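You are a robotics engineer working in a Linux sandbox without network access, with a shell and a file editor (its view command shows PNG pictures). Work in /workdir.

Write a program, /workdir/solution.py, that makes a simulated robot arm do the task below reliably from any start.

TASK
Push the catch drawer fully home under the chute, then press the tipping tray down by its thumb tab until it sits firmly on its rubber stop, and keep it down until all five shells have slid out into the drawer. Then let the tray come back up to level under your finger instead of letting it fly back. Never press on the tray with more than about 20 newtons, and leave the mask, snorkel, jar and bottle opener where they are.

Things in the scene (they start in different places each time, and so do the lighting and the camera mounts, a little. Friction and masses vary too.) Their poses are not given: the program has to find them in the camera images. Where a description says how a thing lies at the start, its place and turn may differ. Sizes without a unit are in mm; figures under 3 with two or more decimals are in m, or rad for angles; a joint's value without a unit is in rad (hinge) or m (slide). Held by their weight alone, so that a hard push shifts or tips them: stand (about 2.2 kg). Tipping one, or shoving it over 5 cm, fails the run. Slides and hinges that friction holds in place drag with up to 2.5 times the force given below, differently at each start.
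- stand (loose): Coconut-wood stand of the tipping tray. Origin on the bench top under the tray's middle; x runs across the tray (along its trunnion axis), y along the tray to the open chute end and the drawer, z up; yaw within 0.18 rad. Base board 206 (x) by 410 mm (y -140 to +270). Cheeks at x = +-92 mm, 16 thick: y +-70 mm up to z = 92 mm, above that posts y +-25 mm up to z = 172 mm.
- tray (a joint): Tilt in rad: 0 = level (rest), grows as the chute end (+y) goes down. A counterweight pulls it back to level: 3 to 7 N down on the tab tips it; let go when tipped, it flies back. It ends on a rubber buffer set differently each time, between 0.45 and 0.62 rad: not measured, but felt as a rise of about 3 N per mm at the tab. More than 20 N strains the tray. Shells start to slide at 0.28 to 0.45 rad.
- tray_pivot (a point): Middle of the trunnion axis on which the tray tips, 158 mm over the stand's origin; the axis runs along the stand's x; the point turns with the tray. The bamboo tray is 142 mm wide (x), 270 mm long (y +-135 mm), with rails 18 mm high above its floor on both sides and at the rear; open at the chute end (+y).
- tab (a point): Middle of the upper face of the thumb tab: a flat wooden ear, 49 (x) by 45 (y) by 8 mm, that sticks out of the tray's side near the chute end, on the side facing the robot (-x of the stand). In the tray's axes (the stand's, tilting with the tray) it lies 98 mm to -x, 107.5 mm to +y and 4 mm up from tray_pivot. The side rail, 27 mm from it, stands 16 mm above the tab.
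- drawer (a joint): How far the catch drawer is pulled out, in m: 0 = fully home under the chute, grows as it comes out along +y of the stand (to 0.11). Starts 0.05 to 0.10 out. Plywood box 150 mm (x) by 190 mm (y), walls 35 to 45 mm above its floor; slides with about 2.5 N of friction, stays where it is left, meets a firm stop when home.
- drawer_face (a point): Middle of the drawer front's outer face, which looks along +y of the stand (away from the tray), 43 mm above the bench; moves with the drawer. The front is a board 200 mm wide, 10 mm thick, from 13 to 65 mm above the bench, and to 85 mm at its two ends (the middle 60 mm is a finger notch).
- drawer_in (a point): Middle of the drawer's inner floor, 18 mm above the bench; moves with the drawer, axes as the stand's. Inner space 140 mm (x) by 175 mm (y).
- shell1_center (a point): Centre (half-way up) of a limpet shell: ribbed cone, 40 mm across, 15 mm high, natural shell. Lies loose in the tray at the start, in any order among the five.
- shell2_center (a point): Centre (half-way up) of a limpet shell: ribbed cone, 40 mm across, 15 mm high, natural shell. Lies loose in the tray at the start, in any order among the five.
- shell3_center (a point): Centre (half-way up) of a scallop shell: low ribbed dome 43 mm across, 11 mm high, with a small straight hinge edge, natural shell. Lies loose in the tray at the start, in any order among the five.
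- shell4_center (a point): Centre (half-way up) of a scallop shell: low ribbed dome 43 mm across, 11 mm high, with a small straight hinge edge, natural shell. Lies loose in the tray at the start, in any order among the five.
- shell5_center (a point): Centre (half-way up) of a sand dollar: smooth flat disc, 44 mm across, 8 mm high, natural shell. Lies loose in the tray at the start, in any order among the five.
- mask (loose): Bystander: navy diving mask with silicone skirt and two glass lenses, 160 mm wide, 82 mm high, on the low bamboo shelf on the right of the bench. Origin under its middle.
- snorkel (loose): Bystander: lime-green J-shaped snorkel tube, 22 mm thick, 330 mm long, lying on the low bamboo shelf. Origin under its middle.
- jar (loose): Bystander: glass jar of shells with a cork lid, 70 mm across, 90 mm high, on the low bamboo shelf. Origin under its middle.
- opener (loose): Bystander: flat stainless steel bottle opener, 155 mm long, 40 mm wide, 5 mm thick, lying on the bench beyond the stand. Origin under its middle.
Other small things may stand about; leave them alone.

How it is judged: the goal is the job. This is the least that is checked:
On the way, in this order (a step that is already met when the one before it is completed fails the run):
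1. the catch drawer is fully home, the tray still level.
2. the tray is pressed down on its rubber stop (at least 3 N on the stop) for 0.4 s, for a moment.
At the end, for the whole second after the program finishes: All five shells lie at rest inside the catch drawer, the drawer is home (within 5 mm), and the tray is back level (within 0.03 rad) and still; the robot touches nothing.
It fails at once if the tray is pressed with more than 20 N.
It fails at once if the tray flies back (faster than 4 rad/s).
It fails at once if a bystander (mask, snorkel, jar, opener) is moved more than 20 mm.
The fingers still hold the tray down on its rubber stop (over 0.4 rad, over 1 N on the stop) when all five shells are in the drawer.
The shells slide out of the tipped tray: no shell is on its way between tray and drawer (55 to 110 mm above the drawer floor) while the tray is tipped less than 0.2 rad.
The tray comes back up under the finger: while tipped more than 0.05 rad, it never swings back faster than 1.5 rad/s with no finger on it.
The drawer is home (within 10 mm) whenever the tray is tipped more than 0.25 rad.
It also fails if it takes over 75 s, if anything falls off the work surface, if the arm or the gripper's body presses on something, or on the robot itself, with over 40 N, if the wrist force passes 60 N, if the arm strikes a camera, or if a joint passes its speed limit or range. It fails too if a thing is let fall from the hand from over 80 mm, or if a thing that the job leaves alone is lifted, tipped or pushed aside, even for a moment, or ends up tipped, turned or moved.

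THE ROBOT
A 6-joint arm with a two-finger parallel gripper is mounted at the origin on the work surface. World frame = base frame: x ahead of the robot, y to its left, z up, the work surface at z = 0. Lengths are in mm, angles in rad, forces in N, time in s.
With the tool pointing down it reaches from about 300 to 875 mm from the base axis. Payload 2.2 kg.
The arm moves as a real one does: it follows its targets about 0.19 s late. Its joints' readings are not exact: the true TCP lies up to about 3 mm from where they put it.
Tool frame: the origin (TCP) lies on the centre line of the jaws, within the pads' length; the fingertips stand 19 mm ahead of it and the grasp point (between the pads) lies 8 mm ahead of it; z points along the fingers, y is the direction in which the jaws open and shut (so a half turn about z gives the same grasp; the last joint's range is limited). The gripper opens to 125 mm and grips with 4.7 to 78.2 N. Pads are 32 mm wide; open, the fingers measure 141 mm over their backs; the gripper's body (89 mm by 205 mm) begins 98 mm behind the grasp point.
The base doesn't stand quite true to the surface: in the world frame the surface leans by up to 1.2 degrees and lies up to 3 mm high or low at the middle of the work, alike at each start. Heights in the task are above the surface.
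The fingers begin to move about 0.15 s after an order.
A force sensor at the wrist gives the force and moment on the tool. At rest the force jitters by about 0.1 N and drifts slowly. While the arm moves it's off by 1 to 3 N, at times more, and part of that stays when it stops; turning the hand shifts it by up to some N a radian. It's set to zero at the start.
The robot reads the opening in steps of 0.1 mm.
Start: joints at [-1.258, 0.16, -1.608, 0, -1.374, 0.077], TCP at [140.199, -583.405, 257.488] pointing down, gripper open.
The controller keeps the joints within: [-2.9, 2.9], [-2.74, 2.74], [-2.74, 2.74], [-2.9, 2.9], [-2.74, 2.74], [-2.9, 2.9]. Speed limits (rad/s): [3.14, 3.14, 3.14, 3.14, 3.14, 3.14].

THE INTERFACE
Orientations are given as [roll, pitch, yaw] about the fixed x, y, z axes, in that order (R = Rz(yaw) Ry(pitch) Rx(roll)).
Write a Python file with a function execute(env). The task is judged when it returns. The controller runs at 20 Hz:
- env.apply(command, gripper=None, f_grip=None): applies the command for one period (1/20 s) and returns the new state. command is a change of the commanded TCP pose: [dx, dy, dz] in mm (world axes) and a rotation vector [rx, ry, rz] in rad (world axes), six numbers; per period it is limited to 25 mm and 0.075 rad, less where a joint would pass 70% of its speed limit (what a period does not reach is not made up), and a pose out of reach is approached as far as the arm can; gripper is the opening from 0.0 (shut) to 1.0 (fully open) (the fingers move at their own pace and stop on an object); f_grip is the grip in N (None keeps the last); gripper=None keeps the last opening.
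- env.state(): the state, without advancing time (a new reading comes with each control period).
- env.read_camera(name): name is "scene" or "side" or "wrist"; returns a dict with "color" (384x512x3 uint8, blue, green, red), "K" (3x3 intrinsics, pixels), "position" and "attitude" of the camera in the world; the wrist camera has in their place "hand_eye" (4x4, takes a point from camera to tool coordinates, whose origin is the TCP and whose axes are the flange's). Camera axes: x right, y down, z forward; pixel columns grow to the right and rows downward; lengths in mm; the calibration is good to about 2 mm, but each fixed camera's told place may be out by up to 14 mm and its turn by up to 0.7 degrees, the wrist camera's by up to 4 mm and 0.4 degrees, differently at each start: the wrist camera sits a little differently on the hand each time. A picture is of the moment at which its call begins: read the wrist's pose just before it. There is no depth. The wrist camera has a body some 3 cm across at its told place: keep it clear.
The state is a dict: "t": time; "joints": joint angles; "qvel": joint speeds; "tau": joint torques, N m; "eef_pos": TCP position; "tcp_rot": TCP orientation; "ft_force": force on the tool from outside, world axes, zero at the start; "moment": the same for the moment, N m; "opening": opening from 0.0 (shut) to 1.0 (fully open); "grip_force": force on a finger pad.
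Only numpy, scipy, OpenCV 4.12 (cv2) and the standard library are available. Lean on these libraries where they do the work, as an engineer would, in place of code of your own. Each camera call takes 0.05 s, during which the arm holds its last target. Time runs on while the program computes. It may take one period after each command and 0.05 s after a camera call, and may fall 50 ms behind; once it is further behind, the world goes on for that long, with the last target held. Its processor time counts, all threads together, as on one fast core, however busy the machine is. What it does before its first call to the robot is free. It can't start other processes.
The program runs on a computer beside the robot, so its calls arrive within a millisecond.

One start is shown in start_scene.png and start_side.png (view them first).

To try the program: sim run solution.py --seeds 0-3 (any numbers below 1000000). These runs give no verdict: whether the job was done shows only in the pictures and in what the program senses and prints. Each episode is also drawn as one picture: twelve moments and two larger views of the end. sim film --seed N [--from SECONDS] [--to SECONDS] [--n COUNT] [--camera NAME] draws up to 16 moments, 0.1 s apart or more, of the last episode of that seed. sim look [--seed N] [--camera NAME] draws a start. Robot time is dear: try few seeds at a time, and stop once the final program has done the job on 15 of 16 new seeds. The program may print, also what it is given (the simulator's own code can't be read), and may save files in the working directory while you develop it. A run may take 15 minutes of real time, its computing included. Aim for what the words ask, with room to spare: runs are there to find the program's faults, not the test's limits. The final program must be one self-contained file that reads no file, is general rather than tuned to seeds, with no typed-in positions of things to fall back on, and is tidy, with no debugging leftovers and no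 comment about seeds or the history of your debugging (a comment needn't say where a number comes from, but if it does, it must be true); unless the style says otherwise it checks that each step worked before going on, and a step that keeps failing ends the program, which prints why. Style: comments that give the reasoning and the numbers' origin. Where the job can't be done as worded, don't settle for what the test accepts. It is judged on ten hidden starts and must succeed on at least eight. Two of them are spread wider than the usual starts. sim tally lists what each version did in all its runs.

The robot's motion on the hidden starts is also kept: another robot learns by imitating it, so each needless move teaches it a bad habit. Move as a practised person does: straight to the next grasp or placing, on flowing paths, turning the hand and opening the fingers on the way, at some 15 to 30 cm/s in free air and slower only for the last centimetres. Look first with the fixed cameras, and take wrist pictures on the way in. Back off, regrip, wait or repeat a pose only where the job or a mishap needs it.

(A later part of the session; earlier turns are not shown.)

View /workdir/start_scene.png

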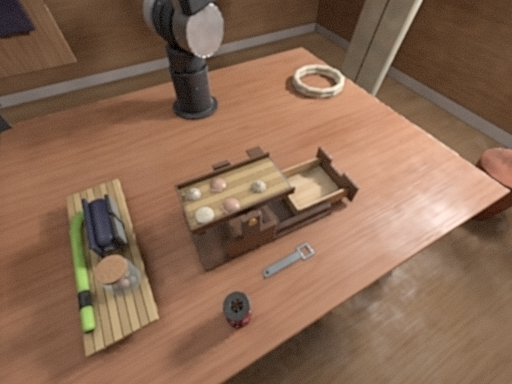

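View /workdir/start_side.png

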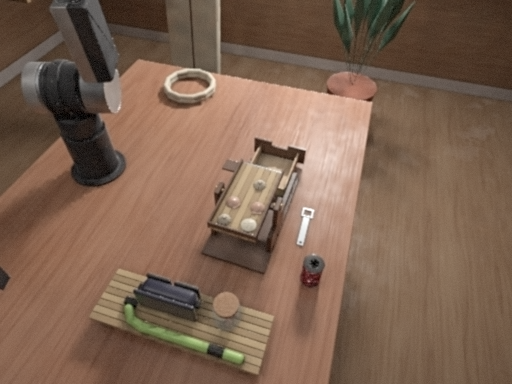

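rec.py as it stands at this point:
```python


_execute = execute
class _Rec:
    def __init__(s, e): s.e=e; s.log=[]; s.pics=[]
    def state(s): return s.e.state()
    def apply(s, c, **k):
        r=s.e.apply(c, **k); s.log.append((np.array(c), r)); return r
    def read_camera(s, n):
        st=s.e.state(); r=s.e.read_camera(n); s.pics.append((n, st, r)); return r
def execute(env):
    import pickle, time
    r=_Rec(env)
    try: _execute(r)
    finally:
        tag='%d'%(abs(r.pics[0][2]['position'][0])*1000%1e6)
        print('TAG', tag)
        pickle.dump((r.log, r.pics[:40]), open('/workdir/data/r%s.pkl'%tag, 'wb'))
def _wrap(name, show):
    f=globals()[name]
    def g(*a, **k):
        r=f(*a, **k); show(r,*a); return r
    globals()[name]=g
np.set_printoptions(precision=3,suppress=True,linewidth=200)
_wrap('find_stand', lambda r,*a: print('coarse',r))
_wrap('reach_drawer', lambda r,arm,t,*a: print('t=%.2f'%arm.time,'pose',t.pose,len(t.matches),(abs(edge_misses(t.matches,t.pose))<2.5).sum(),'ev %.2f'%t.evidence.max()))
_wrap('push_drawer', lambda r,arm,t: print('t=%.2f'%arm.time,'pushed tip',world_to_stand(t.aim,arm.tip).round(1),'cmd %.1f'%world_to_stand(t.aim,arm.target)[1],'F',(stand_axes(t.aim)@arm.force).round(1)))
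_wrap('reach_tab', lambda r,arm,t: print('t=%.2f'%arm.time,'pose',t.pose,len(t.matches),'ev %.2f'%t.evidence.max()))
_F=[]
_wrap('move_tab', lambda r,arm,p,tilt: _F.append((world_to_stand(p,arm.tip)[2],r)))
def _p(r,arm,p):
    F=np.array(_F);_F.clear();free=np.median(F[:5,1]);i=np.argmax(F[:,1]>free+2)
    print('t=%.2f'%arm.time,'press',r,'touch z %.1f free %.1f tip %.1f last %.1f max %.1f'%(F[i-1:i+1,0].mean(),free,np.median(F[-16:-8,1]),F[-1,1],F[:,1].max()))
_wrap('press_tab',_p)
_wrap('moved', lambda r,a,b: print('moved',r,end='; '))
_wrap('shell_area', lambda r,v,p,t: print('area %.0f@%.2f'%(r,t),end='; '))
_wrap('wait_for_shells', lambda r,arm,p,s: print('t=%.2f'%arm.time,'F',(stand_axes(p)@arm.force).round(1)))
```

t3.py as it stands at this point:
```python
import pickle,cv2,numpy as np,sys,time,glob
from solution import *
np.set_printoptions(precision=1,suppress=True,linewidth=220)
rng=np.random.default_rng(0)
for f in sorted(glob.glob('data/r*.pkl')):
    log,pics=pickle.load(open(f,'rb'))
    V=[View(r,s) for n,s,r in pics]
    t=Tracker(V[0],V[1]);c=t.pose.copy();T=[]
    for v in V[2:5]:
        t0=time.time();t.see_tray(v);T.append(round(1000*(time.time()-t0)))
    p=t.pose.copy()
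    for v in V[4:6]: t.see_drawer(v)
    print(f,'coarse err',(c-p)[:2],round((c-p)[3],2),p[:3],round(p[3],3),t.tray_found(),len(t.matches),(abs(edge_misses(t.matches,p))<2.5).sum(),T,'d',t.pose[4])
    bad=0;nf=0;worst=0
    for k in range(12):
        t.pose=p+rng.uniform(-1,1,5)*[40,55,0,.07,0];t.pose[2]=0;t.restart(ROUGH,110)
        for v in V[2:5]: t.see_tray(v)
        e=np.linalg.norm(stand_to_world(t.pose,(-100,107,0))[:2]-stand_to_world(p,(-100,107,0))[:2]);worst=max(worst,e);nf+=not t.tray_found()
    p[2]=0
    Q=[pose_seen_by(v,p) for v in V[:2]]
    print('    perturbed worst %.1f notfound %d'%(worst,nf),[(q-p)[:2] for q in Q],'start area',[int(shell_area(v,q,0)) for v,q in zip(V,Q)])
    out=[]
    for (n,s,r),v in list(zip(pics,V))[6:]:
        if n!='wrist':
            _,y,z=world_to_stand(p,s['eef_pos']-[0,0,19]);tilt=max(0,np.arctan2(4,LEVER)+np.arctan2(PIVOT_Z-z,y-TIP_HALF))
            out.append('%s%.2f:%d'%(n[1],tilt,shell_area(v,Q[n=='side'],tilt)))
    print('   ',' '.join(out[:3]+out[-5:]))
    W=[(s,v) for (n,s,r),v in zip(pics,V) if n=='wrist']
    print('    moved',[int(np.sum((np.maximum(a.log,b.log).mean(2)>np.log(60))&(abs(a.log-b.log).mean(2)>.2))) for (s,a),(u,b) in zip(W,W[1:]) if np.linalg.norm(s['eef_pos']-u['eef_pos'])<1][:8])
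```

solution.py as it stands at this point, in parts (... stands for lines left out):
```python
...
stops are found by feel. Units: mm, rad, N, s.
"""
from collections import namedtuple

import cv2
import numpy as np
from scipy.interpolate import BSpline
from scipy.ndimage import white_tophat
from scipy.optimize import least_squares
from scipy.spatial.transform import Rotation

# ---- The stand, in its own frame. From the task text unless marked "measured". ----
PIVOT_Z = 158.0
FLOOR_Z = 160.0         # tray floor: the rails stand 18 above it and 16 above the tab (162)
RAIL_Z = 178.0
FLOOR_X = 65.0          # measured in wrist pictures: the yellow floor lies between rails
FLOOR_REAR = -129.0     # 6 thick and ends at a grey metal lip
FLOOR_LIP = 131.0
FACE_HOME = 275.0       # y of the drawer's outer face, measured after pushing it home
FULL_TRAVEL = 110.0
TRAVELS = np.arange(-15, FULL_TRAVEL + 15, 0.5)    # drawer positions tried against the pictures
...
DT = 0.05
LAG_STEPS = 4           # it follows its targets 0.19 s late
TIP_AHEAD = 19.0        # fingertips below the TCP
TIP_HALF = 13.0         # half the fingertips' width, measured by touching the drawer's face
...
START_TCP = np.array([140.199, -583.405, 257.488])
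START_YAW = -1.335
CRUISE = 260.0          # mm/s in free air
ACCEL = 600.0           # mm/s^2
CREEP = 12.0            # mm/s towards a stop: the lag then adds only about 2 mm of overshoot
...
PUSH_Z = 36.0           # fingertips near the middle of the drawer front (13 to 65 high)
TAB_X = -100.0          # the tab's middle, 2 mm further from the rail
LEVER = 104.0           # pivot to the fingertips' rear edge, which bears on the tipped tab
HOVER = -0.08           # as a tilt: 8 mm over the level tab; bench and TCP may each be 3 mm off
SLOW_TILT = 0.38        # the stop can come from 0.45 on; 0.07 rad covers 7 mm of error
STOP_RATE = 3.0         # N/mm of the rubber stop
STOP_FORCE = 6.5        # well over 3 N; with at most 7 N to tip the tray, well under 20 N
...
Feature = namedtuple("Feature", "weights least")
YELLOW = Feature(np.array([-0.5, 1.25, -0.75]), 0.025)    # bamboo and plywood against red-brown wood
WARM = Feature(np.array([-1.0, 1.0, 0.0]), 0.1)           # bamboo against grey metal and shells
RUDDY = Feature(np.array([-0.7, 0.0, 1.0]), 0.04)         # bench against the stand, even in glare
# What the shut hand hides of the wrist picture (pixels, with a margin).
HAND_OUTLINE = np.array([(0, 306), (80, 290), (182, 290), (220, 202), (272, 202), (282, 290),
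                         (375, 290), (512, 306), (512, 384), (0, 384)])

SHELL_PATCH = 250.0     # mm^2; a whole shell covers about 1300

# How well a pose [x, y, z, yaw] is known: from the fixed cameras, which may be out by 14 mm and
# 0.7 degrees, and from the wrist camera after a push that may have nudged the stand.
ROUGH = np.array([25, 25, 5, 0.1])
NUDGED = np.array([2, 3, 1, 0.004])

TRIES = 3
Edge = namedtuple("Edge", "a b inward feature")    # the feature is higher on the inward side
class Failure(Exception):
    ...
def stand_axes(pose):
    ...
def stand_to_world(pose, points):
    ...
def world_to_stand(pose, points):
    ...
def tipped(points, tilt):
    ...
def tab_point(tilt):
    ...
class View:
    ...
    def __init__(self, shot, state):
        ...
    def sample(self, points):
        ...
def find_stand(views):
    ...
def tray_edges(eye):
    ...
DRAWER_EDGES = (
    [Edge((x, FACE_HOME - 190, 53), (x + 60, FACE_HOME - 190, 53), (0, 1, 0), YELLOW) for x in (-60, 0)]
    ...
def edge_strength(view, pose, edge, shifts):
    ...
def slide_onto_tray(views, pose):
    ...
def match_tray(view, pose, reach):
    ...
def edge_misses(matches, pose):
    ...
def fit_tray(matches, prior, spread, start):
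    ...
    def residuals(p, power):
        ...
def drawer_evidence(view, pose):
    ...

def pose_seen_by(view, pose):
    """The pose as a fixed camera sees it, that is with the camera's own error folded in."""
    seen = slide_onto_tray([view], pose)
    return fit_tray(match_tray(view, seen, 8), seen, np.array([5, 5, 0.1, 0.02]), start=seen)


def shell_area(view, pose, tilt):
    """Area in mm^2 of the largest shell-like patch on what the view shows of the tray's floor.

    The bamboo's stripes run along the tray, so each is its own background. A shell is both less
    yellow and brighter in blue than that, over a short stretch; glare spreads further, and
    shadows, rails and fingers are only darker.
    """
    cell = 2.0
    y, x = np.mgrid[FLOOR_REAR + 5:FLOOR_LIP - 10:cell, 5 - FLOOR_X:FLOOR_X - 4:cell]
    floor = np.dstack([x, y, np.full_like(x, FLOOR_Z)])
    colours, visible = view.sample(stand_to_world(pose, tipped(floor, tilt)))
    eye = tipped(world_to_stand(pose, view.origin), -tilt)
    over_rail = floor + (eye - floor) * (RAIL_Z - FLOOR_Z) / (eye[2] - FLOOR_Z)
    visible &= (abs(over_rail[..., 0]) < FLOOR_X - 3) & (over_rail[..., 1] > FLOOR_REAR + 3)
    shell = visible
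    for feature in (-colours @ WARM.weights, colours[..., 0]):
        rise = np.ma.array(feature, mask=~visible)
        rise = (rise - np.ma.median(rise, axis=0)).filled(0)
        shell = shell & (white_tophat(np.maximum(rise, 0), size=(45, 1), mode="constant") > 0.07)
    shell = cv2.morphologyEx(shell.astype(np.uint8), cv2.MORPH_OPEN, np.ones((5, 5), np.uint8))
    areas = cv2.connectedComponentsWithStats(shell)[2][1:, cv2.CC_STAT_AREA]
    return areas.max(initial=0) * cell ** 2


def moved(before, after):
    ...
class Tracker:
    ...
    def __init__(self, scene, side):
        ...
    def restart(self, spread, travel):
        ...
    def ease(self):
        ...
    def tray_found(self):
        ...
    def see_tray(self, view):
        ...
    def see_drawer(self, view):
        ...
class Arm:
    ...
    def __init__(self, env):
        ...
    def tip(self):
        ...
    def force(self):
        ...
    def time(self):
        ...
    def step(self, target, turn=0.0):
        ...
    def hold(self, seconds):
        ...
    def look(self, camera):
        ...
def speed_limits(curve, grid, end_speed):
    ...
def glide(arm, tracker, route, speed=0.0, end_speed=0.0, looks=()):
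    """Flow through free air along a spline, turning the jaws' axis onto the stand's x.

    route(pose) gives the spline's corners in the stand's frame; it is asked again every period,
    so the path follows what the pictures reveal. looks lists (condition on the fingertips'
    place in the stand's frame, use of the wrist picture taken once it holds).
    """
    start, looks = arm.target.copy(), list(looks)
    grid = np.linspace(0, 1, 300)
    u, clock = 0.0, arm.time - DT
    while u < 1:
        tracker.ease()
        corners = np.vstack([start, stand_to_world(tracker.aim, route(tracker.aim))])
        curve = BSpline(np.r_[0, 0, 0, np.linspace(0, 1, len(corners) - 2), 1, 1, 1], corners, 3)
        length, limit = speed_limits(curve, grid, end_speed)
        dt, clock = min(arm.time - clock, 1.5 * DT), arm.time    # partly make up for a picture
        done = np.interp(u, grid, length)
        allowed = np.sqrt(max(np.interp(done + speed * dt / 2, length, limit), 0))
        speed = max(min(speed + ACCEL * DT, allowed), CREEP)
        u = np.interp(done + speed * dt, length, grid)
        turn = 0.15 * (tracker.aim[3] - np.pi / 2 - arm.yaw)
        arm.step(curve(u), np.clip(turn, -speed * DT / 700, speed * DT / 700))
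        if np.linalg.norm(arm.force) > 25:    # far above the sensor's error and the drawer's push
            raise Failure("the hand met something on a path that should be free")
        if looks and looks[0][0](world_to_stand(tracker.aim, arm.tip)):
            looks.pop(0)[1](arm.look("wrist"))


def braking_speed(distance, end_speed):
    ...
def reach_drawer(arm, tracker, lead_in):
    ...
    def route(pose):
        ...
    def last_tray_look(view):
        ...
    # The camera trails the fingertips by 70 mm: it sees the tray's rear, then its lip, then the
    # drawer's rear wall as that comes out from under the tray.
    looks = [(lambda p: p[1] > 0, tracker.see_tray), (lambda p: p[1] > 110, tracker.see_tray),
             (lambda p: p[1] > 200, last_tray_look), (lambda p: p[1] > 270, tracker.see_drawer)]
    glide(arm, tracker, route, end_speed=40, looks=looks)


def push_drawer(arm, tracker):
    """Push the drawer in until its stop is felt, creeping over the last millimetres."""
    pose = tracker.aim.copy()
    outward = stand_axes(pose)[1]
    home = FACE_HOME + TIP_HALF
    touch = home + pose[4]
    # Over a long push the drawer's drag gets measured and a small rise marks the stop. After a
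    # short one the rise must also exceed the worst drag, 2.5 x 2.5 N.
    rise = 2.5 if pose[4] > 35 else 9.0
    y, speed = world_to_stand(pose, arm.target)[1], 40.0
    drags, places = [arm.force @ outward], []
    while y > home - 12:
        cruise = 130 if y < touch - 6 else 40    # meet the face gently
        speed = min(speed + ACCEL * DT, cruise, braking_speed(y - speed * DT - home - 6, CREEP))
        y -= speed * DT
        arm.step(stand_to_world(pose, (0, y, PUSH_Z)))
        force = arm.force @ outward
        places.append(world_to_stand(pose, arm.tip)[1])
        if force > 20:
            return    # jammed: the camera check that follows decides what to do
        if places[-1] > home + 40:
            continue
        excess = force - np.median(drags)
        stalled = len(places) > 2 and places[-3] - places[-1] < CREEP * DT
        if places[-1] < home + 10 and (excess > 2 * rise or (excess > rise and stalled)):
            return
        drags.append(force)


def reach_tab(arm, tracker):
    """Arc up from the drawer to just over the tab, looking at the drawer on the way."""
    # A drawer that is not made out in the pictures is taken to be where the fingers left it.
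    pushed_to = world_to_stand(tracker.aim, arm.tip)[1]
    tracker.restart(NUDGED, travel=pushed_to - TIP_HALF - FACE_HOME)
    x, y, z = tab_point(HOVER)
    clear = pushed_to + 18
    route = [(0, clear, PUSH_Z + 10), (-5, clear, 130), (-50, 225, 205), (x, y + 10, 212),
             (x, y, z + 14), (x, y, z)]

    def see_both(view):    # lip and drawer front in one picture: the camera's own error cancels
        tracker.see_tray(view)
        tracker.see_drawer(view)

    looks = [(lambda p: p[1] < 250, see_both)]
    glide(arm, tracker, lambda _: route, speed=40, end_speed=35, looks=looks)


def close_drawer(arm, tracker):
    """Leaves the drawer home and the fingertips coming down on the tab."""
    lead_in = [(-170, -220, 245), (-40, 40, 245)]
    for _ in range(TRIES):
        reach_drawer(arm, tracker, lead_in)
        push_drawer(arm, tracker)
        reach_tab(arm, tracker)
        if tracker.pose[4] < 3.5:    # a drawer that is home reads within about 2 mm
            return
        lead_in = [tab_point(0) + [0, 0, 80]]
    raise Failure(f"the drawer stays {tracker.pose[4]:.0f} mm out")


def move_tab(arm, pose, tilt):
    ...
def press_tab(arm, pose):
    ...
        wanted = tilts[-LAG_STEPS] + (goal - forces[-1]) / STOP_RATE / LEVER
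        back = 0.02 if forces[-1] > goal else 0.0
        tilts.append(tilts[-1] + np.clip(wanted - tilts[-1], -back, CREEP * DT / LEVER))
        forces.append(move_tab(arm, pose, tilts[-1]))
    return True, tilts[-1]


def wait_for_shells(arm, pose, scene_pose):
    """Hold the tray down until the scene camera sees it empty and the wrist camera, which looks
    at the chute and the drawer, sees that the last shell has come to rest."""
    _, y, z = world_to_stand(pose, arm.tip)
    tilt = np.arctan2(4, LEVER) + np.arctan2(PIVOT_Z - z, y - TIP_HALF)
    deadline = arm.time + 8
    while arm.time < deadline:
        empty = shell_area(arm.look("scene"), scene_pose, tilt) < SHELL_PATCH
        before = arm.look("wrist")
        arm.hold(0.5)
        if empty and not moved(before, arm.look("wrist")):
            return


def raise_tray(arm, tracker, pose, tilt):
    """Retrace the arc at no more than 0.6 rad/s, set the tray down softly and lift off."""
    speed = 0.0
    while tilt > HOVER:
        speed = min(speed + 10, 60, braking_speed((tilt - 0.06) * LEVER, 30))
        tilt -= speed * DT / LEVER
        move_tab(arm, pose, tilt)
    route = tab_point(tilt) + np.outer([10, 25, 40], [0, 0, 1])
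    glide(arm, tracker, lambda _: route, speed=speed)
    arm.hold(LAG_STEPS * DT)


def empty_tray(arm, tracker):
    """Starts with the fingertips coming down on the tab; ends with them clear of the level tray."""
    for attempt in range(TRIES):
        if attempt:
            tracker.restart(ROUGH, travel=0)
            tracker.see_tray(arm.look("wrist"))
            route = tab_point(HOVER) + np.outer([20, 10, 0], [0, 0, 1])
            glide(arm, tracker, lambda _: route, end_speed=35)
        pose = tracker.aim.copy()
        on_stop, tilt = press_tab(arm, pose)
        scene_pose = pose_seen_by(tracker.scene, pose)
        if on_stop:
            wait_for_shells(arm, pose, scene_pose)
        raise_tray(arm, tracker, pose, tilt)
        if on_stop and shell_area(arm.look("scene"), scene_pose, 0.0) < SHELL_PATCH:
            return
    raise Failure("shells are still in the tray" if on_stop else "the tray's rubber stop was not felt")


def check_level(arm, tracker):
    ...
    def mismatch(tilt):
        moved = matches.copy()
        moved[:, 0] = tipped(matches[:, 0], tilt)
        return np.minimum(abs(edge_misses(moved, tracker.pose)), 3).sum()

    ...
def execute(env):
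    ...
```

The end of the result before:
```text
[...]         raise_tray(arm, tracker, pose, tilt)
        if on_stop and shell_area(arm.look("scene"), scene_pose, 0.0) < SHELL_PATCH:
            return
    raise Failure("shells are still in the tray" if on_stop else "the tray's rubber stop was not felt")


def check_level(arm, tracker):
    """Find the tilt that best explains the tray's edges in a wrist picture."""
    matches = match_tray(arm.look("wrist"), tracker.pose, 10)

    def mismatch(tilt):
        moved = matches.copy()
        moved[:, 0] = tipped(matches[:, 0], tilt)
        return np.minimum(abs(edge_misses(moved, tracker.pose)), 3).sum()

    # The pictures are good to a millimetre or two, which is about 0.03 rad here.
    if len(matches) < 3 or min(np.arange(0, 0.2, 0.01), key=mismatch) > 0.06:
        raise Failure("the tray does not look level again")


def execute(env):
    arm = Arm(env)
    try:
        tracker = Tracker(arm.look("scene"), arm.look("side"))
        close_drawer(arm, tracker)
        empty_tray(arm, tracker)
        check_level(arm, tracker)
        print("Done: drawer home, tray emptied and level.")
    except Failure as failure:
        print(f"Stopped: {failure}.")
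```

```bash
cd /workdir; python3 - <<'E'
s=open('solution.py').read()
def R(a,b):
    global s
    assert s.count(a)==1,a
    s=s.replace(a,b)
R('''    def see_both(view):    # lip and drawer front in one picture: the camera's own error cancels
        tracker.see_tray(view)
        tracker.see_drawer(view)

    looks = [(lambda p: p[1] < 250, see_both)]
''','''    def see_both(view):
        tracker.see_tray(view)
        # Fixes taken flying out and flying back differ by up to 7 mm along the way: split that.
        tracker.pose[:4] = (tracker.pose[:4] + tracker.prior[:4]) / 2
        tracker.see_drawer(view)

    looks = [(lambda p: p[2] > 130, tracker.see_drawer), (lambda p: p[1] < 215, see_both)]
''')
R('''        push_drawer(arm, tracker)
        reach_tab(arm, tracker)
        if tracker.pose[4] < 3.5:    # a drawer that is home reads within about 2 mm
''','''        stop_felt = push_drawer(arm, tracker)
        reach_tab(arm, tracker)
        # Pictures taken in flight are good to some 4 mm, so only a clear gap overrules the feel.
        if tracker.pose[4] < (8 if stop_felt else 2):
''')
R('''"""Push the drawer in until its stop is felt, creeping over the last millimetres."""''','''"""Push the drawer in, creeping over the last millimetres; returns whether its stop was felt."""''')
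R("while y > home - 12:","while y > home - 18:    # room for the pose's error and the arm's give under load")
R('''            return    # jammed: the camera check that follows decides what to do
''','''            return False    # jammed
''')
R('''stalled)):
            return
        drags.append(force)
''','''stalled)):
            return True
        drags.append(force)
    return False
''')
R('''        moved = matches.copy()
        moved[:, 0] = tipped(matches[:, 0], tilt)
        return np.minimum(abs(edge_misses(moved, tracker.pose)), 3).sum()''','''        trial = matches.copy()
        trial[:, 0] = tipped(matches[:, 0], tilt)
        return np.minimum(abs(edge_misses(trial, tracker.pose)), 3).sum()''')
R('''        turn = 0.15 * (tracker.aim[3] - np.pi / 2 - arm.yaw)
        arm.step(curve(u), np.clip(turn, -speed * DT / 700, speed * DT / 700))
''','''        most = speed * DT / 700    # spread the turn over the way: a radian per 700 mm at most
        arm.step(curve(u), np.clip(0.15 * (tracker.aim[3] - np.pi / 2 - arm.yaw), -most, most))
''')
R('''    lead_in = [(-170''','''    # From the start pose, high over the shelf, the hand passes where its camera sees the tab.
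    lead_in = [(-170''')
R('''    clear = pushed_to + 18
''','''    clear = pushed_to + 18    # back off the face before rising, so as not to drag on it
''')
open('solution.py','w').write(s)
E
sed -i "s/'pushed tip',/'pushed',r,/" rec.py; cat solution.py rec.py > dev.py; sim run dev.py --seeds 15,18,19,20 | grep -v -e coarse -e TAG -e drawn
```

```text
seed 15: ran (17.15 s)
  peaks (forces smoothed over 0.04 s; joint_speed as a share of its limit): {'wrist_N': 13.36, 'joint_speed': 0.27}
  printed:
    t=5.15 pose [ 599.011 -139.648   -4.269   -0.17    77.5  ] 29 29 ev 0.32
    t=7.45 pushed True [  0.9 286.7  36.4] cmd 280.2 F [ 1.   8.8 -4.7]
    t=9.25 pose [ 598.026 -142.779   -4.388   -0.17    -3.5  ] 6 ev 0.37
    t=12.80 press (True, np.float64(0.6165775555820888)) touch z 160.3 free -0.6 tip 5.4 last 13.2 max 13.2
    area 0@0.60; moved False; t=13.45 F [-1.3  8.2 10.5]
    area 0@0.00; Done: drawer home, tray emptied and level.
seed 18: ran (17.0 s)
  peaks (forces smoothed over 0.04 s; joint_speed as a share of its limit): {'wrist_N': 12.95, 'joint_speed': 0.27}
  printed:
    t=5.00 pose [ 523.613 -145.572   -3.838   -0.156   97.5  ] 30 29 ev 0.49
    t=7.50 pushed True [  0.5 285.5  36.2] cmd 279.6 F [ 0.2  9.6 -6. ]
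    t=9.30 pose [ 523.337 -146.984   -3.89    -0.156   -1.   ] 7 ev 0.44
    t=12.70 press (True, np.float64(0.576890484883064)) touch z 160.2 free -0.7 tip 5.1 last 13.1 max 13.1
    area 0@0.56; moved False; t=13.35 F [-2.2  9.1  9.7]
    area 0@0.00; Done: drawer home, tray emptied and level.
seed 19: ran (16.35 s)
  peaks (forces smoothed over 0.04 s; joint_speed as a share of its limit): {'wrist_N': 12.86, 'joint_speed': 0.27}
  printed:
    t=5.30 pose [ 619.351 -104.309   -5.636   -0.164   63.   ] 29 27 ev 0.45
    t=7.25 pushed True [  0.9 287.2  36.5] cmd 283.1 F [ 2.2  7.5 -2. ]
    t=9.05 pose [ 618.497 -106.72    -5.603   -0.164   -2.5  ] 7 ev 0.46
    t=12.10 press (True, np.float64(0.5490557576387035)) touch z 160.3 free -0.9 tip 5.0 last 12.6 max 12.6
    area 0@0.53; moved False; t=12.75 F [-2.5  6.9 10.5]
    area 0@0.00; Done: drawer home, tray emptied and level.
seed 20: ran (17.0 s)
  peaks (forces smoothed over 0.04 s; joint_speed as a share of its limit): {'wrist_N': 13.13, 'joint_speed': 0.22}
  printed:
    t=5.25 pose [522.101 -40.417  -3.24   -0.001  69.5  ] 28 21 ev 0.25
    t=7.25 pushed True [  1.  288.6  36.4] cmd 282.6 F [ 1.1  9.  -5.8]
    t=9.05 pose [522.383 -40.632  -3.28   -0.001   1.   ] 7 ev 0.34
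    t=12.65 press (True, np.float64(0.6170935406679529)) touch z 162.0 free -0.8 tip 5.4 last 12.9 max 12.9
    area 0@0.60; moved False; t=13.30 F [-0.9  7.8 10.7]
    area 0@0.00; Done: drawer home, tray emptied and level.
4 run
```

```bash
cd /workdir; sim run solution.py --seeds 100-107
```

```text
seed 100: ran (16.6 s)
  peaks (forces smoothed over 0.04 s; joint_speed as a share of its limit): {'wrist_N': 13.94, 'joint_speed': 0.27}
  printed:
    Done: drawer home, tray emptied and level.
seed 101: ran (15.65 s)
  peaks (forces smoothed over 0.04 s; joint_speed as a share of its limit): {'wrist_N': 13.76, 'joint_speed': 0.22}
  printed:
    Done: drawer home, tray emptied and level.
seed 102: ran (16.05 s)
  peaks (forces smoothed over 0.04 s; joint_speed as a share of its limit): {'wrist_N': 13.24, 'joint_speed': 0.25}
  printed:
    Done: drawer home, tray emptied and level.
seed 103: ran (17.4 s)
  peaks (forces smoothed over 0.04 s; joint_speed as a share of its limit): {'wrist_N': 13.37, 'joint_speed': 0.17}
  printed:
    Done: drawer home, tray emptied and level.
seed 104: ran (16.0 s)
  peaks (forces smoothed over 0.04 s; joint_speed as a share of its limit): {'wrist_N': 13.7, 'joint_speed': 0.27}
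  printed:
    Done: drawer home, tray emptied and level.
seed 105: ran (16.75 s)
  peaks (forces smoothed over 0.04 s; joint_speed as a share of its limit): {'wrist_N': 13.22, 'joint_speed': 0.25}
  printed:
    Done: drawer home, tray emptied and level.
seed 106: ran (16.8 s)
  peaks (forces smoothed over 0.04 s; joint_speed as a share of its limit): {'wrist_N': 12.86, 'joint_speed': 0.24}
  printed:
    Done: drawer home, tray emptied and level.
seed 107: ran (24.35 s)
  peaks (forces smoothed over 0.04 s; joint_speed as a share of its limit): {'wrist_N': 12.83, 'joint_speed': 0.27}
  printed:
    Done: drawer home, tray emptied and level.
seed 100 drawn, picture: /workdir/pics/film_50_100.png
seed 101 drawn, picture: /workdir/pics/film_50_101.png
seed 102 drawn, picture: /workdir/pics/film_50_102.png
seed 103 drawn, picture: /workdir/pics/film_50_103.png
seed 104 drawn, picture: /workdir/pics/film_50_104.png
seed 105 drawn, picture: /workdir/pics/film_50_105.png
seed 106 drawn, picture: /workdir/pics/film_50_106.png
seed 107 drawn, picture: /workdir/pics/film_50_107.png
8 run
```

View /workdir/pics/film_50_107.png

```bash
cd /workdir; cat solution.py rec.py > dev.py; sim run dev.py --seeds 107; python3 - <<'E'
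import cv2,numpy as np
r=[]
for k in range(100,108):
    i=cv2.imread(f'pics/film_50_{k}.png')
    r.append(np.hstack([i[850:1050,0:330],cv2.resize(i[510:610,980:1150],None,fx=2,fy=2,interpolation=cv2.INTER_CUBIC),i[810:1010,770:1000]]))
cv2.imwrite('pics/v.png',np.vstack([np.hstack(r[i:i+2]) for i in range(0,8,2)]))
E
```

View /workdir/pics/v.png

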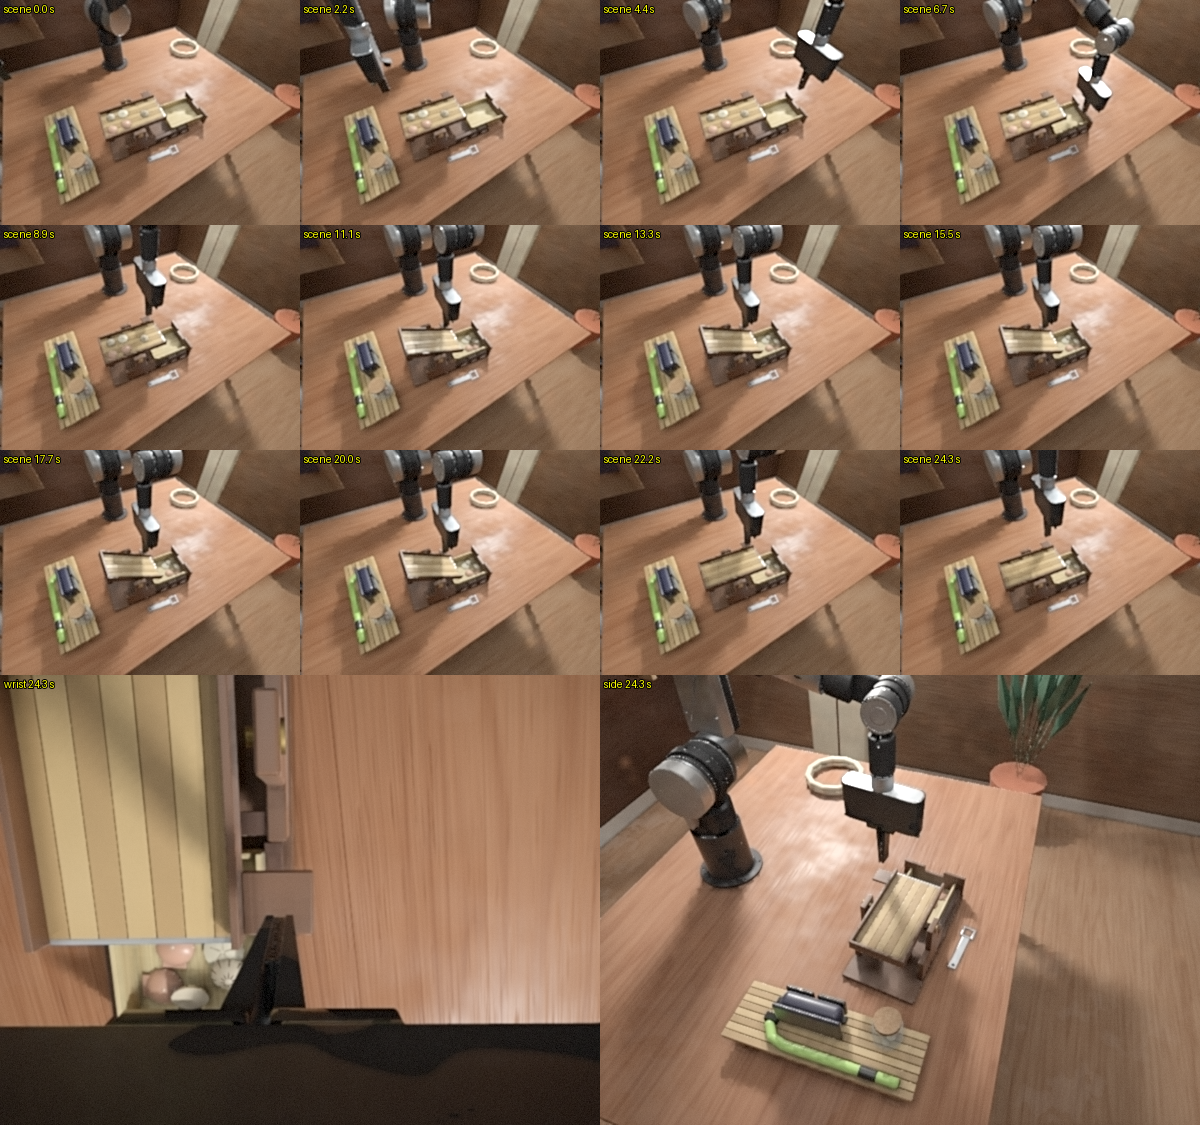

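```text
seed 107: ran (24.35 s)
  peaks (forces smoothed over 0.04 s; joint_speed as a share of its limit): {'wrist_N': 12.83, 'joint_speed': 0.27}
  printed:
    coarse [ 632.   -148.      0.     -0.16  110.  ]
    t=5.25 pose [ 627.291 -145.43    -7.003   -0.117   91.   ] 26 25 ev 0.63
    t=7.15 pushed True [  0.6 289.8  36.3] cmd 286.2 F [ 1.7  7.3 -2. ]
    t=8.95 pose [ 627.619 -145.69    -7.032   -0.117   -0.5  ] 7 ev 0.49
    t=12.30 press (True, np.float64(0.5787380062921702)) touch z 160.2 free -0.5 tip 5.3 last 12.2 max 12.2
    area 1080@0.56; area 1124@0.56; area 1116@0.56; area 1120@0.56; area 1076@0.56; area 1072@0.56; area 1144@0.56; area 1112@0.56; area 1084@0.56; area 1100@0.56; area 1112@0.56; area 1128@0.56; area 1088@0.56; area 1100@0.56; t=20.70 F [-2.9  8.5  9.4]
    area 60@0.00; Done: drawer home, tray emptied and level.
    TAG 996057
seed 107 drawn, picture: /workdir/pics/film_51_107.png
1 run
```

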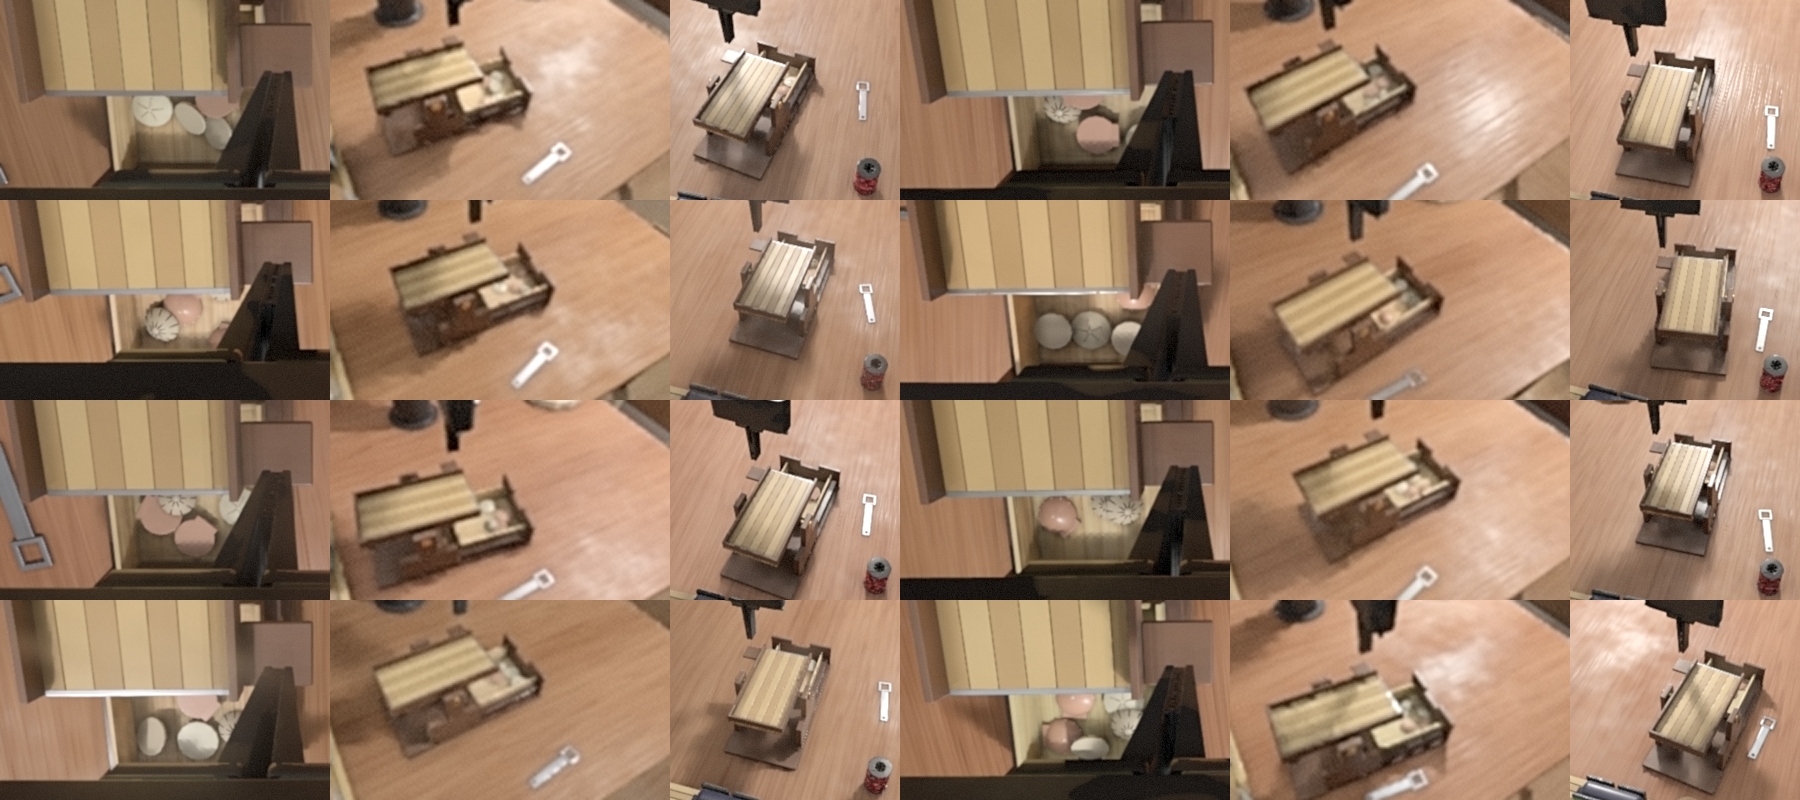

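```bash
cd /workdir; python3 - <<'E'
s=open('solution.py').read()
def R(a,b):
    global s
    assert s.count(a)==1,a
    s=s.replace(a,b)
R('''def shell_area(view, pose, tilt):
    """Area in mm^2 of the largest shell-like patch on what the view shows of the tray's floor.
''','''def shell_marks(view, pose, tilt):
    """Two maps of the tray's floor: where it looks like a shell, and where the view shows it.
''')
R("    cell = 2.0\n    y, x = np.mgrid[FLOOR_REAR + 5:FLOOR_LIP - 10:cell, 5 - FLOOR_X:FLOOR_X - 4:cell]","    y, x = np.mgrid[FLOOR_REAR + 5:FLOOR_LIP - 10:CELL, 5 - FLOOR_X:FLOOR_X - 4:CELL]")
R('''    shell = cv2.morphologyEx(shell.astype(np.uint8), cv2.MORPH_OPEN, np.ones((5, 5), np.uint8))
    areas = cv2.connectedComponentsWithStats(shell)[2][1:, cv2.CC_STAT_AREA]
    return areas.max(initial=0) * cell ** 2
''','''    return shell, visible


def any_shell(marks):
    """Whether the marks hold a patch at least 10 mm wide and large enough for part of a shell."""
    solid = cv2.morphologyEx(marks.astype(np.uint8), cv2.MORPH_OPEN, np.ones((5, 5), np.uint8))
    areas = cv2.connectedComponentsWithStats(solid)[2][1:, cv2.CC_STAT_AREA]
    return areas.max(initial=0) * CELL ** 2 > SHELL_PATCH
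''')
R("SHELL_PATCH = 250.0 ","CELL = 2.0              # mm per cell in maps of the tray's floor\nSHELL_PATCH = 250.0 ")
R("import white_tophat","import maximum_filter, white_tophat")
R("def wait_for_shells(arm, pose, scene_pose)","def wait_for_shells(arm, tracker, scene_pose)")
R("_, y, z = world_to_stand(pose, arm.tip)","_, y, z = world_to_stand(tracker.aim, arm.tip)")
R("wait_for_shells(arm, pose, scene_pose)","wait_for_shells(arm, tracker, scene_pose)")
R('''        empty = shell_area(arm.look("scene"), scene_pose, tilt) < SHELL_PATCH
        before = arm.look("wrist")
        arm.hold(0.5)
        if empty and not moved(before, arm.look("wrist")):
''','''        marks, _ = shell_marks(arm.look("scene"), scene_pose, tilt)
        before = arm.look("wrist")
        # Glare cut by a shadow can pass for a shell, but not from two sides: where the wrist
        # camera sees the floor too, it must agree to within 20 mm.
        close_marks, close = shell_marks(before, tracker.pose, tilt)
        marks &= ~close | maximum_filter(close_marks, size=21)
        arm.hold(0.5)
        if not any_shell(marks) and not moved(before, arm.look("wrist")):
''')
R('''shell_area(arm.look("scene"), scene_pose, 0.0) < SHELL_PATCH:''','''not any_shell(shell_marks(arm.look("scene"), scene_pose, 0.0)[0]):''')
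open('solution.py','w').write(s)
E
cat > t5.py <<'E'
import pickle,glob
from solution import *
for f in sorted(glob.glob('data/r*.pkl')):
    log,pics=pickle.load(open(f,'rb'))
    V=[View(r,s) for n,s,r in pics[:40]]
    t=Tracker(V[0],V[1])
    for v in V[2:5]: t.see_tray(v)
    p=t.pose*[1,1,0,1,1];q=pose_seen_by(V[0],p);out=[]
    for i in range(6,len(V)-1):
        if pics[i][0]=='scene' and pics[i+1][0]=='wrist':
            _,y,z=world_to_stand(p,pics[i][1]['eef_pos']-[0,0,19]);tilt=max(0,np.arctan2(4,LEVER)+np.arctan2(PIVOT_Z-z,y-TIP_HALF))
            m,_=shell_marks(V[i],q,tilt);c,vis=shell_marks(V[i+1],t.pose,tilt)
            out.append('%.2f:%d%d'%(tilt,any_shell(m),any_shell(m&(~vis|maximum_filter(c,size=21)))))
    print(f,any_shell(shell_marks(V[0],q,0)[0]),out[:3])
E
python3 t5.py
```

```text
data/r11615.pkl True ['0.58:00']
data/r13748.pkl True ['0.26:11', '0.26:11', '0.26:11']
data/r1560.pkl True ['0.58:00']
data/r1721.pkl True ['0.52:00']
data/r4938.pkl True ['0.54:00', '0.00:00']
data/r6729.pkl True ['0.57:00', '0.00:00']
data/r6777.pkl True ['0.57:00', '0.00:00']
data/r8369.pkl True ['0.62:00', '0.00:00']
data/r964087.pkl True ['0.55:00', '0.00:00']
data/r966322.pkl True ['0.61:00', '0.00:00']
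data/r967685.pkl True ['0.54:00']
data/r968775.pkl True ['0.51:00']
data/r969858.pkl True ['0.56:00', '0.00:00']
data/r973003.pkl True ['0.60:00', '0.00:00']
data/r976607.pkl True ['0.62:00', '0.00:00']
data/r977795.pkl True ['0.54:00', '0.54:00', '0.00:00']
data/r984767.pkl True ['0.56:00', '0.00:00']
data/r985274.pkl True ['0.62:00', '0.00:00']
data/r985359.pkl True ['0.57:00']
data/r987467.pkl True ['0.56:00']
data/r996057.pkl True ['0.56:11', '0.56:11', '0.56:11']
data/r997770.pkl True []
```

```bash
cd /workdir; cat > t6.py <<'E'
import pickle,glob
from solution import *
log,pics=pickle.load(open('data/r996057.pkl','rb'))
V=[View(r,s) for n,s,r in pics[:12]]
t=Tracker(V[0],V[1])
for v in V[2:5]: t.see_tray(v)
p=t.pose*[1,1,0,1,1];q=pose_seen_by(V[0],p);print(q-p)
y,x=np.mgrid[-124:121:2.,-60:61:2.];fl=np.dstack([x,y,x*0+160]);o=[]
for v,pp in ((V[8],q),(V[9],t.pose)):
    c,_=v.sample(stand_to_world(pp,tipped(fl,.56)));m,vis=shell_marks(v,pp,.56)
    o+=[np.clip(np.exp(c)-8,0,255).astype(np.uint8),np.dstack([m*200+vis*55]*3).astype(np.uint8)]
cv2.imwrite('pics/v.png',np.hstack([cv2.resize(np.hstack(o),(760,384),interpolation=cv2.INTER_NEAREST),pics[9][2]['color'],cv2.resize(pics[8][2]['color'][140:268,160:330],(510,384),interpolation=cv2.INTER_CUBIC)]))
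E
python3 t6.py
```

View /workdir/pics/v.png

```text
[ 1.84778610e+01 -4.81063717e+00  4.77674816e-05 -1.60511378e-02
  0.00000000e+00]
```

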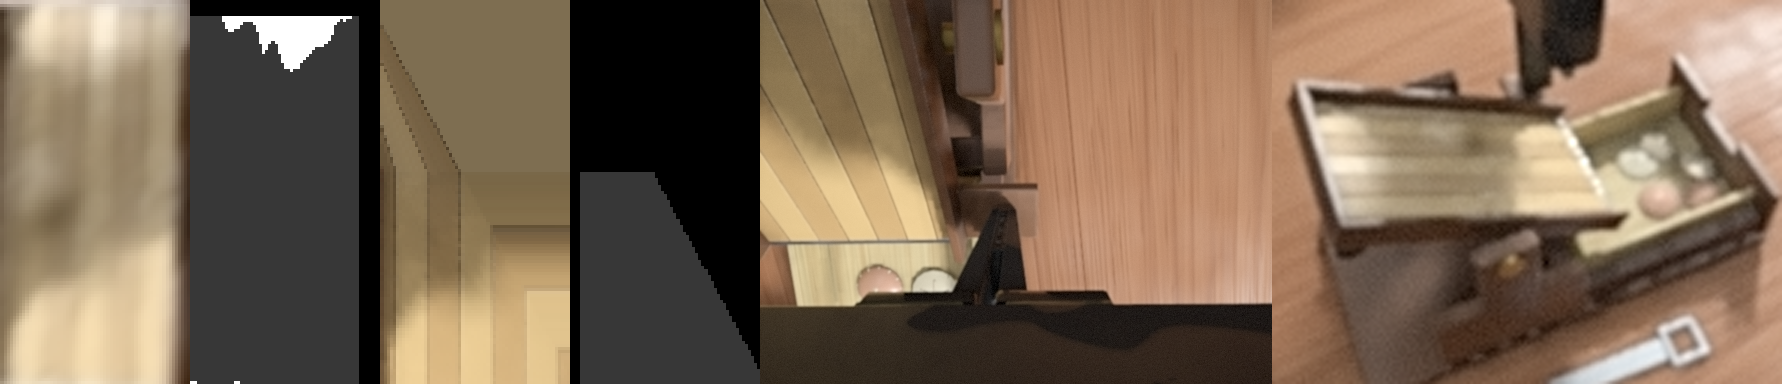

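```bash
cd /workdir; cat > t7.py <<'E'
import pickle,glob,re
src=open('solution.py').read()
M={}
for th in (.07,.09,.11,.13,.15):
    g={};exec(src.replace("for feature in (-colours @ WARM.weights, colours[..., 0]):","for feature in (-colours @ WARM.weights*%f, colours[..., 0]):"%(.07/th)),g);M[th]=g
from solution import *
def ar(m):
    return int(cv2.connectedComponentsWithStats(cv2.morphologyEx(m.astype(np.uint8),cv2.MORPH_OPEN,np.ones((5,5),np.uint8)))[2][1:,4].max(initial=0)*4)
def ars(m):
    return sorted((cv2.connectedComponentsWithStats(cv2.morphologyEx(m.astype(np.uint8),cv2.MORPH_OPEN,np.ones((5,5),np.uint8)))[2][1:,4]*4).tolist())[::-1][:5]
for f in sorted(glob.glob('data/r*.pkl')):
    log,pics=pickle.load(open(f,'rb'))
    V=[View(r,s) for n,s,r in pics[:20]]
    t=Tracker(V[0],V[1])
    for v in V[2:5]: t.see_tray(v)
    p=t.pose*[1,1,0,1,1];q=pose_seen_by(V[0],p)
    print(f,[ars(M[k]['shell_marks'](V[0],q,0)[0]) for k in (.07,.11)])
    if '996057' in f or '13748' in f:
        i=[k for k in range(3,20) if pics[k][0]=='scene'][1]
        print('   TILT',{k:ars(g['shell_marks'](V[i],q,.56 if '996' in f else .26)[0]) for k,g in M.items()})
E
python3 t7.py
```

```text
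data/r11615.pkl [[1320, 784, 780, 780, 472], [988, 616, 592, 424]]
data/r13748.pkl [[1324, 848, 640, 636, 576], [852, 584, 412, 340]]
   TILT {0.07: [1152, 808, 676, 656, 456], 0.09: [972, 728, 612, 508, 160], 0.11: [688, 624, 380, 356], 0.13: [484, 240, 140, 100], 0.15: [180]}
data/r1560.pkl [[1420, 640, 636, 592, 572], [1136, 476, 472, 464, 356]]
data/r1721.pkl [[1500, 684, 532, 452, 412], [1256, 360, 276, 136]]
data/r4938.pkl [[1532, 696, 656, 572, 572], [1248, 520, 500, 436, 344]]
data/r6729.pkl [[1148, 832, 740, 624, 404], [816, 620, 460, 336, 208]]
data/r6777.pkl [[1516, 788, 768, 664, 548], [1256, 532, 496, 492, 332]]
data/r8369.pkl [[1512, 672, 620, 580, 520], [1264, 560, 424, 344, 296]]
data/r964087.pkl [[1244, 740, 660, 584, 432], [1020, 508, 440, 392, 332]]
data/r966322.pkl [[1552, 764, 596, 496], [1180, 584, 388, 360]]
data/r967685.pkl [[1408, 776, 724, 668, 624], [1268, 556, 528, 520, 444]]
data/r968775.pkl [[1460, 544, 524, 516, 472], [1264, 380, 140, 140, 120]]
data/r969858.pkl [[1400, 624, 508, 460, 404], [964, 372, 256, 204, 180]]
data/r973003.pkl [[1484, 660, 632, 580, 508], [1200, 432, 428, 408, 224]]
data/r976607.pkl [[1224, 812, 788, 768, 164], [988, 652, 628, 524]]
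data/r977795.pkl [[1260, 860, 836, 764, 608], [1076, 720, 632, 552, 484]]
data/r984767.pkl [[1400, 452, 448, 392, 316], [556, 300, 252, 184]]
data/r985274.pkl [[1420, 664, 652, 492, 180], [1016, 344, 256, 156]]
data/r985359.pkl [[1484, 1048, 860, 720, 528], [1256, 820, 512, 208, 200]]
data/r987467.pkl [[1280, 692, 600, 588, 552], [1136, 548, 536, 432, 416]]
data/r996057.pkl [[1476, 480, 384, 376, 248], [936, 180]]
   TILT {0.07: [1204], 0.09: [528], 0.11: [140], 0.13: [], 0.15: []}
data/r997770.pkl [[1508, 612, 600, 556, 544], [1016, 404, 368, 348, 308]]
```

```bash
cd /workdir; python3 - <<'E'
s=open('solution.py').read()
def R(a,b):
    global s
    assert s.count(a)==1,a
    s=s.replace(a,b)
def B(a,b,t):
    global s
    i=s.index(a);j=s.index(b,i)
    s=s[:i]+t+s[j:]
R('''def shell_marks(view, pose, tilt):
    """Two maps of the tray's floor: where it looks like a shell, and where the view shows it.
''','''def any_shell(view, pose, tilt):
    """Whether what the view shows of the tray's floor has a shell-like patch on it.
''')
B("    return shell, visible\n","def moved",'''    shell = cv2.morphologyEx(shell.astype(np.uint8), cv2.MORPH_OPEN, np.ones((5, 5), np.uint8))
    areas = cv2.connectedComponentsWithStats(shell)[2][1:, cv2.CC_STAT_AREA]
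    return areas.max(initial=0) * cell ** 2 > SHELL_PATCH


''')
R("CELL = 2.0              # mm per cell in maps of the tray's floor\n","")
R("    y, x = np.mgrid[FLOOR_REAR + 5:FLOOR_LIP - 10:CELL, 5 - FLOOR_X:FLOOR_X - 4:CELL]","    cell = 2.0\n    y, x = np.mgrid[FLOOR_REAR + 5:FLOOR_LIP - 10:cell, 5 - FLOOR_X:FLOOR_X - 4:cell]")
R("import maximum_filter, white_tophat","import white_tophat")
R("# mm^2; a whole shell covers about 1300","# mm^2; the scene camera makes out 400 to 1500 of most shells")
B("def wait_for_shells","def raise_tray",'''def wait_for_shells(arm, pose, scene_pose, patience):
    """Hold the tray down until the scene camera sees it empty and the wrist camera, which looks
    at the chute and the drawer, sees that the last shell has come to rest.

    On the tipped tray, glare cut by a shadow can pass for a shell. So once nothing has moved
    for patience seconds, the better view of the level tray is left to decide.
    """
    _, y, z = world_to_stand(pose, arm.tip)
    tilt = np.arctan2(4, LEVER) + np.arctan2(PIVOT_Z - z, y - TIP_HALF)
    still_since, deadline = arm.time, arm.time + 10
    while arm.time < min(still_since + patience, deadline):
        empty = not any_shell(arm.look("scene"), scene_pose, tilt)
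        before = arm.look("wrist")
        arm.hold(0.5)
        if moved(before, arm.look("wrist")):
            still_since = arm.time
        elif empty:
            return


''')
R("wait_for_shells(arm, tracker, scene_pose)","wait_for_shells(arm, pose, scene_pose, patience=8 if attempt else 2)")
R('''any_shell(shell_marks(arm.look("scene"), scene_pose, 0.0)[0])''','''any_shell(arm.look("scene"), scene_pose, 0.0)''')
open('solution.py','w').write(s)
E
python3 -m pyflakes solution.py 2>/dev/null; sim run solution.py --seeds 200-207 | grep -v -e drawn -e printed
```

```text
seed 200: ran (16.25 s)
  peaks (forces smoothed over 0.04 s; joint_speed as a share of its limit): {'wrist_N': 13.49, 'joint_speed': 0.26}
    Done: drawer home, tray emptied and level.
seed 201: ran (16.2 s)
  peaks (forces smoothed over 0.04 s; joint_speed as a share of its limit): {'wrist_N': 13.96, 'joint_speed': 0.23}
    Done: drawer home, tray emptied and level.
seed 202: ran (16.55 s)
  peaks (forces smoothed over 0.04 s; joint_speed as a share of its limit): {'wrist_N': 13.89, 'joint_speed': 0.22}
    Done: drawer home, tray emptied and level.
seed 203: ran (16.05 s)
  peaks (forces smoothed over 0.04 s; joint_speed as a share of its limit): {'wrist_N': 12.67, 'joint_speed': 0.26}
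    Done: drawer home, tray emptied and level.
seed 204: ran (16.55 s)
  peaks (forces smoothed over 0.04 s; joint_speed as a share of its limit): {'wrist_N': 13.42, 'joint_speed': 0.26}
    Done: drawer home, tray emptied and level.
seed 205: ran (16.0 s)
  peaks (forces smoothed over 0.04 s; joint_speed as a share of its limit): {'wrist_N': 14.2, 'joint_speed': 0.26}
    Done: drawer home, tray emptied and level.
seed 206: ran (16.85 s)
  peaks (forces smoothed over 0.04 s; joint_speed as a share of its limit): {'wrist_N': 12.84, 'joint_speed': 0.25}
    Done: drawer home, tray emptied and level.
seed 207: ran (45.75 s)
  peaks (forces smoothed over 0.04 s; joint_speed as a share of its limit): {'wrist_N': 14.09, 'joint_speed': 0.26}
    Stopped: shells are still in the tray.
8 run
```

View /workdir/pics/film_59_207.png

```bash
cd /workdir; ls pics | grep _207
```

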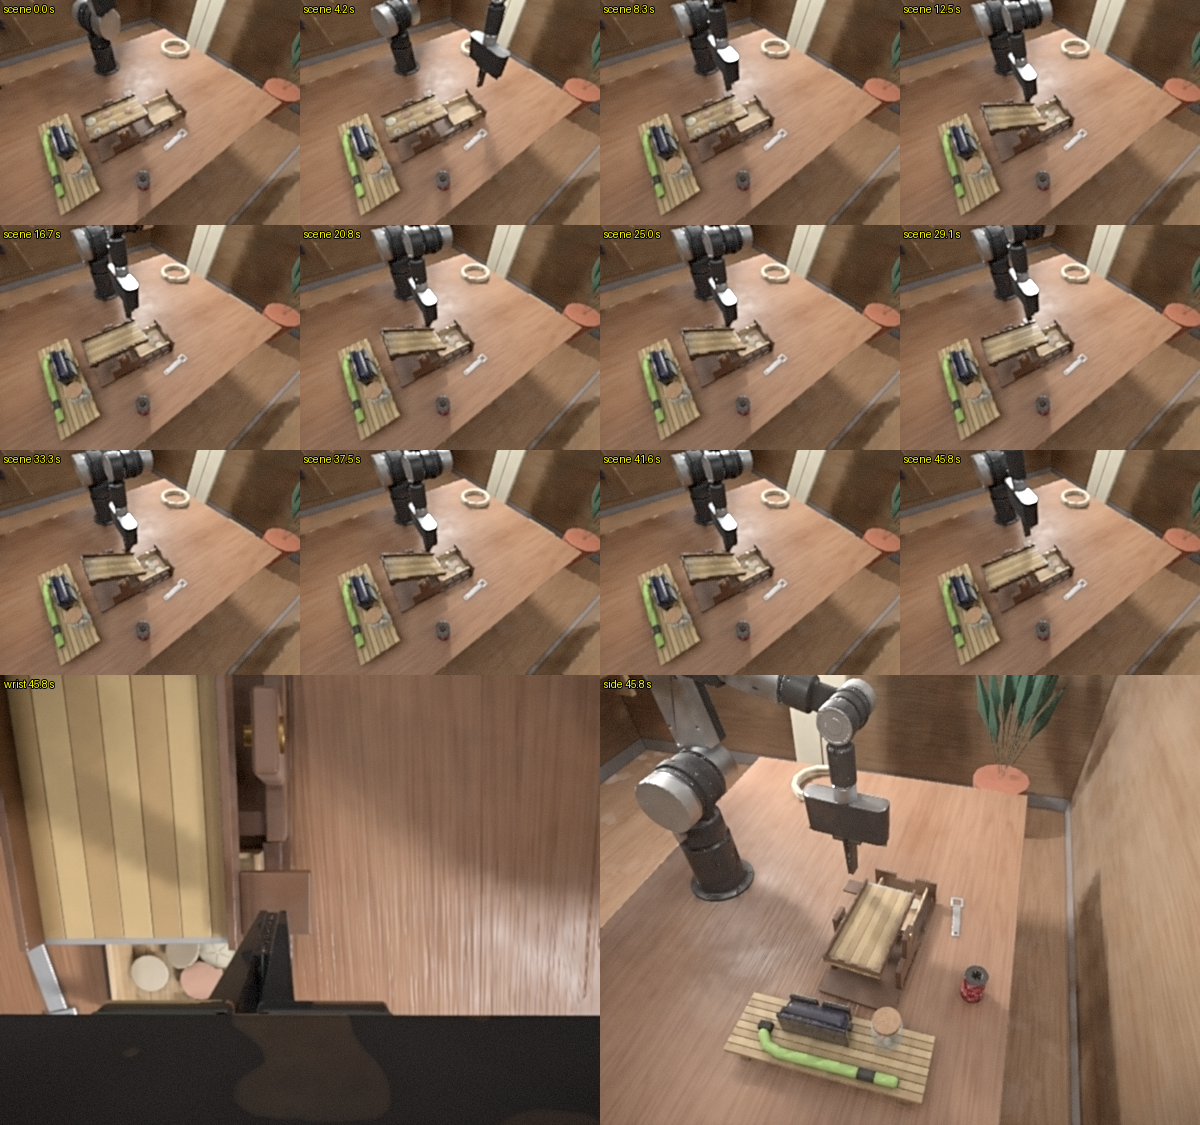

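```text
film_59_207.png
```

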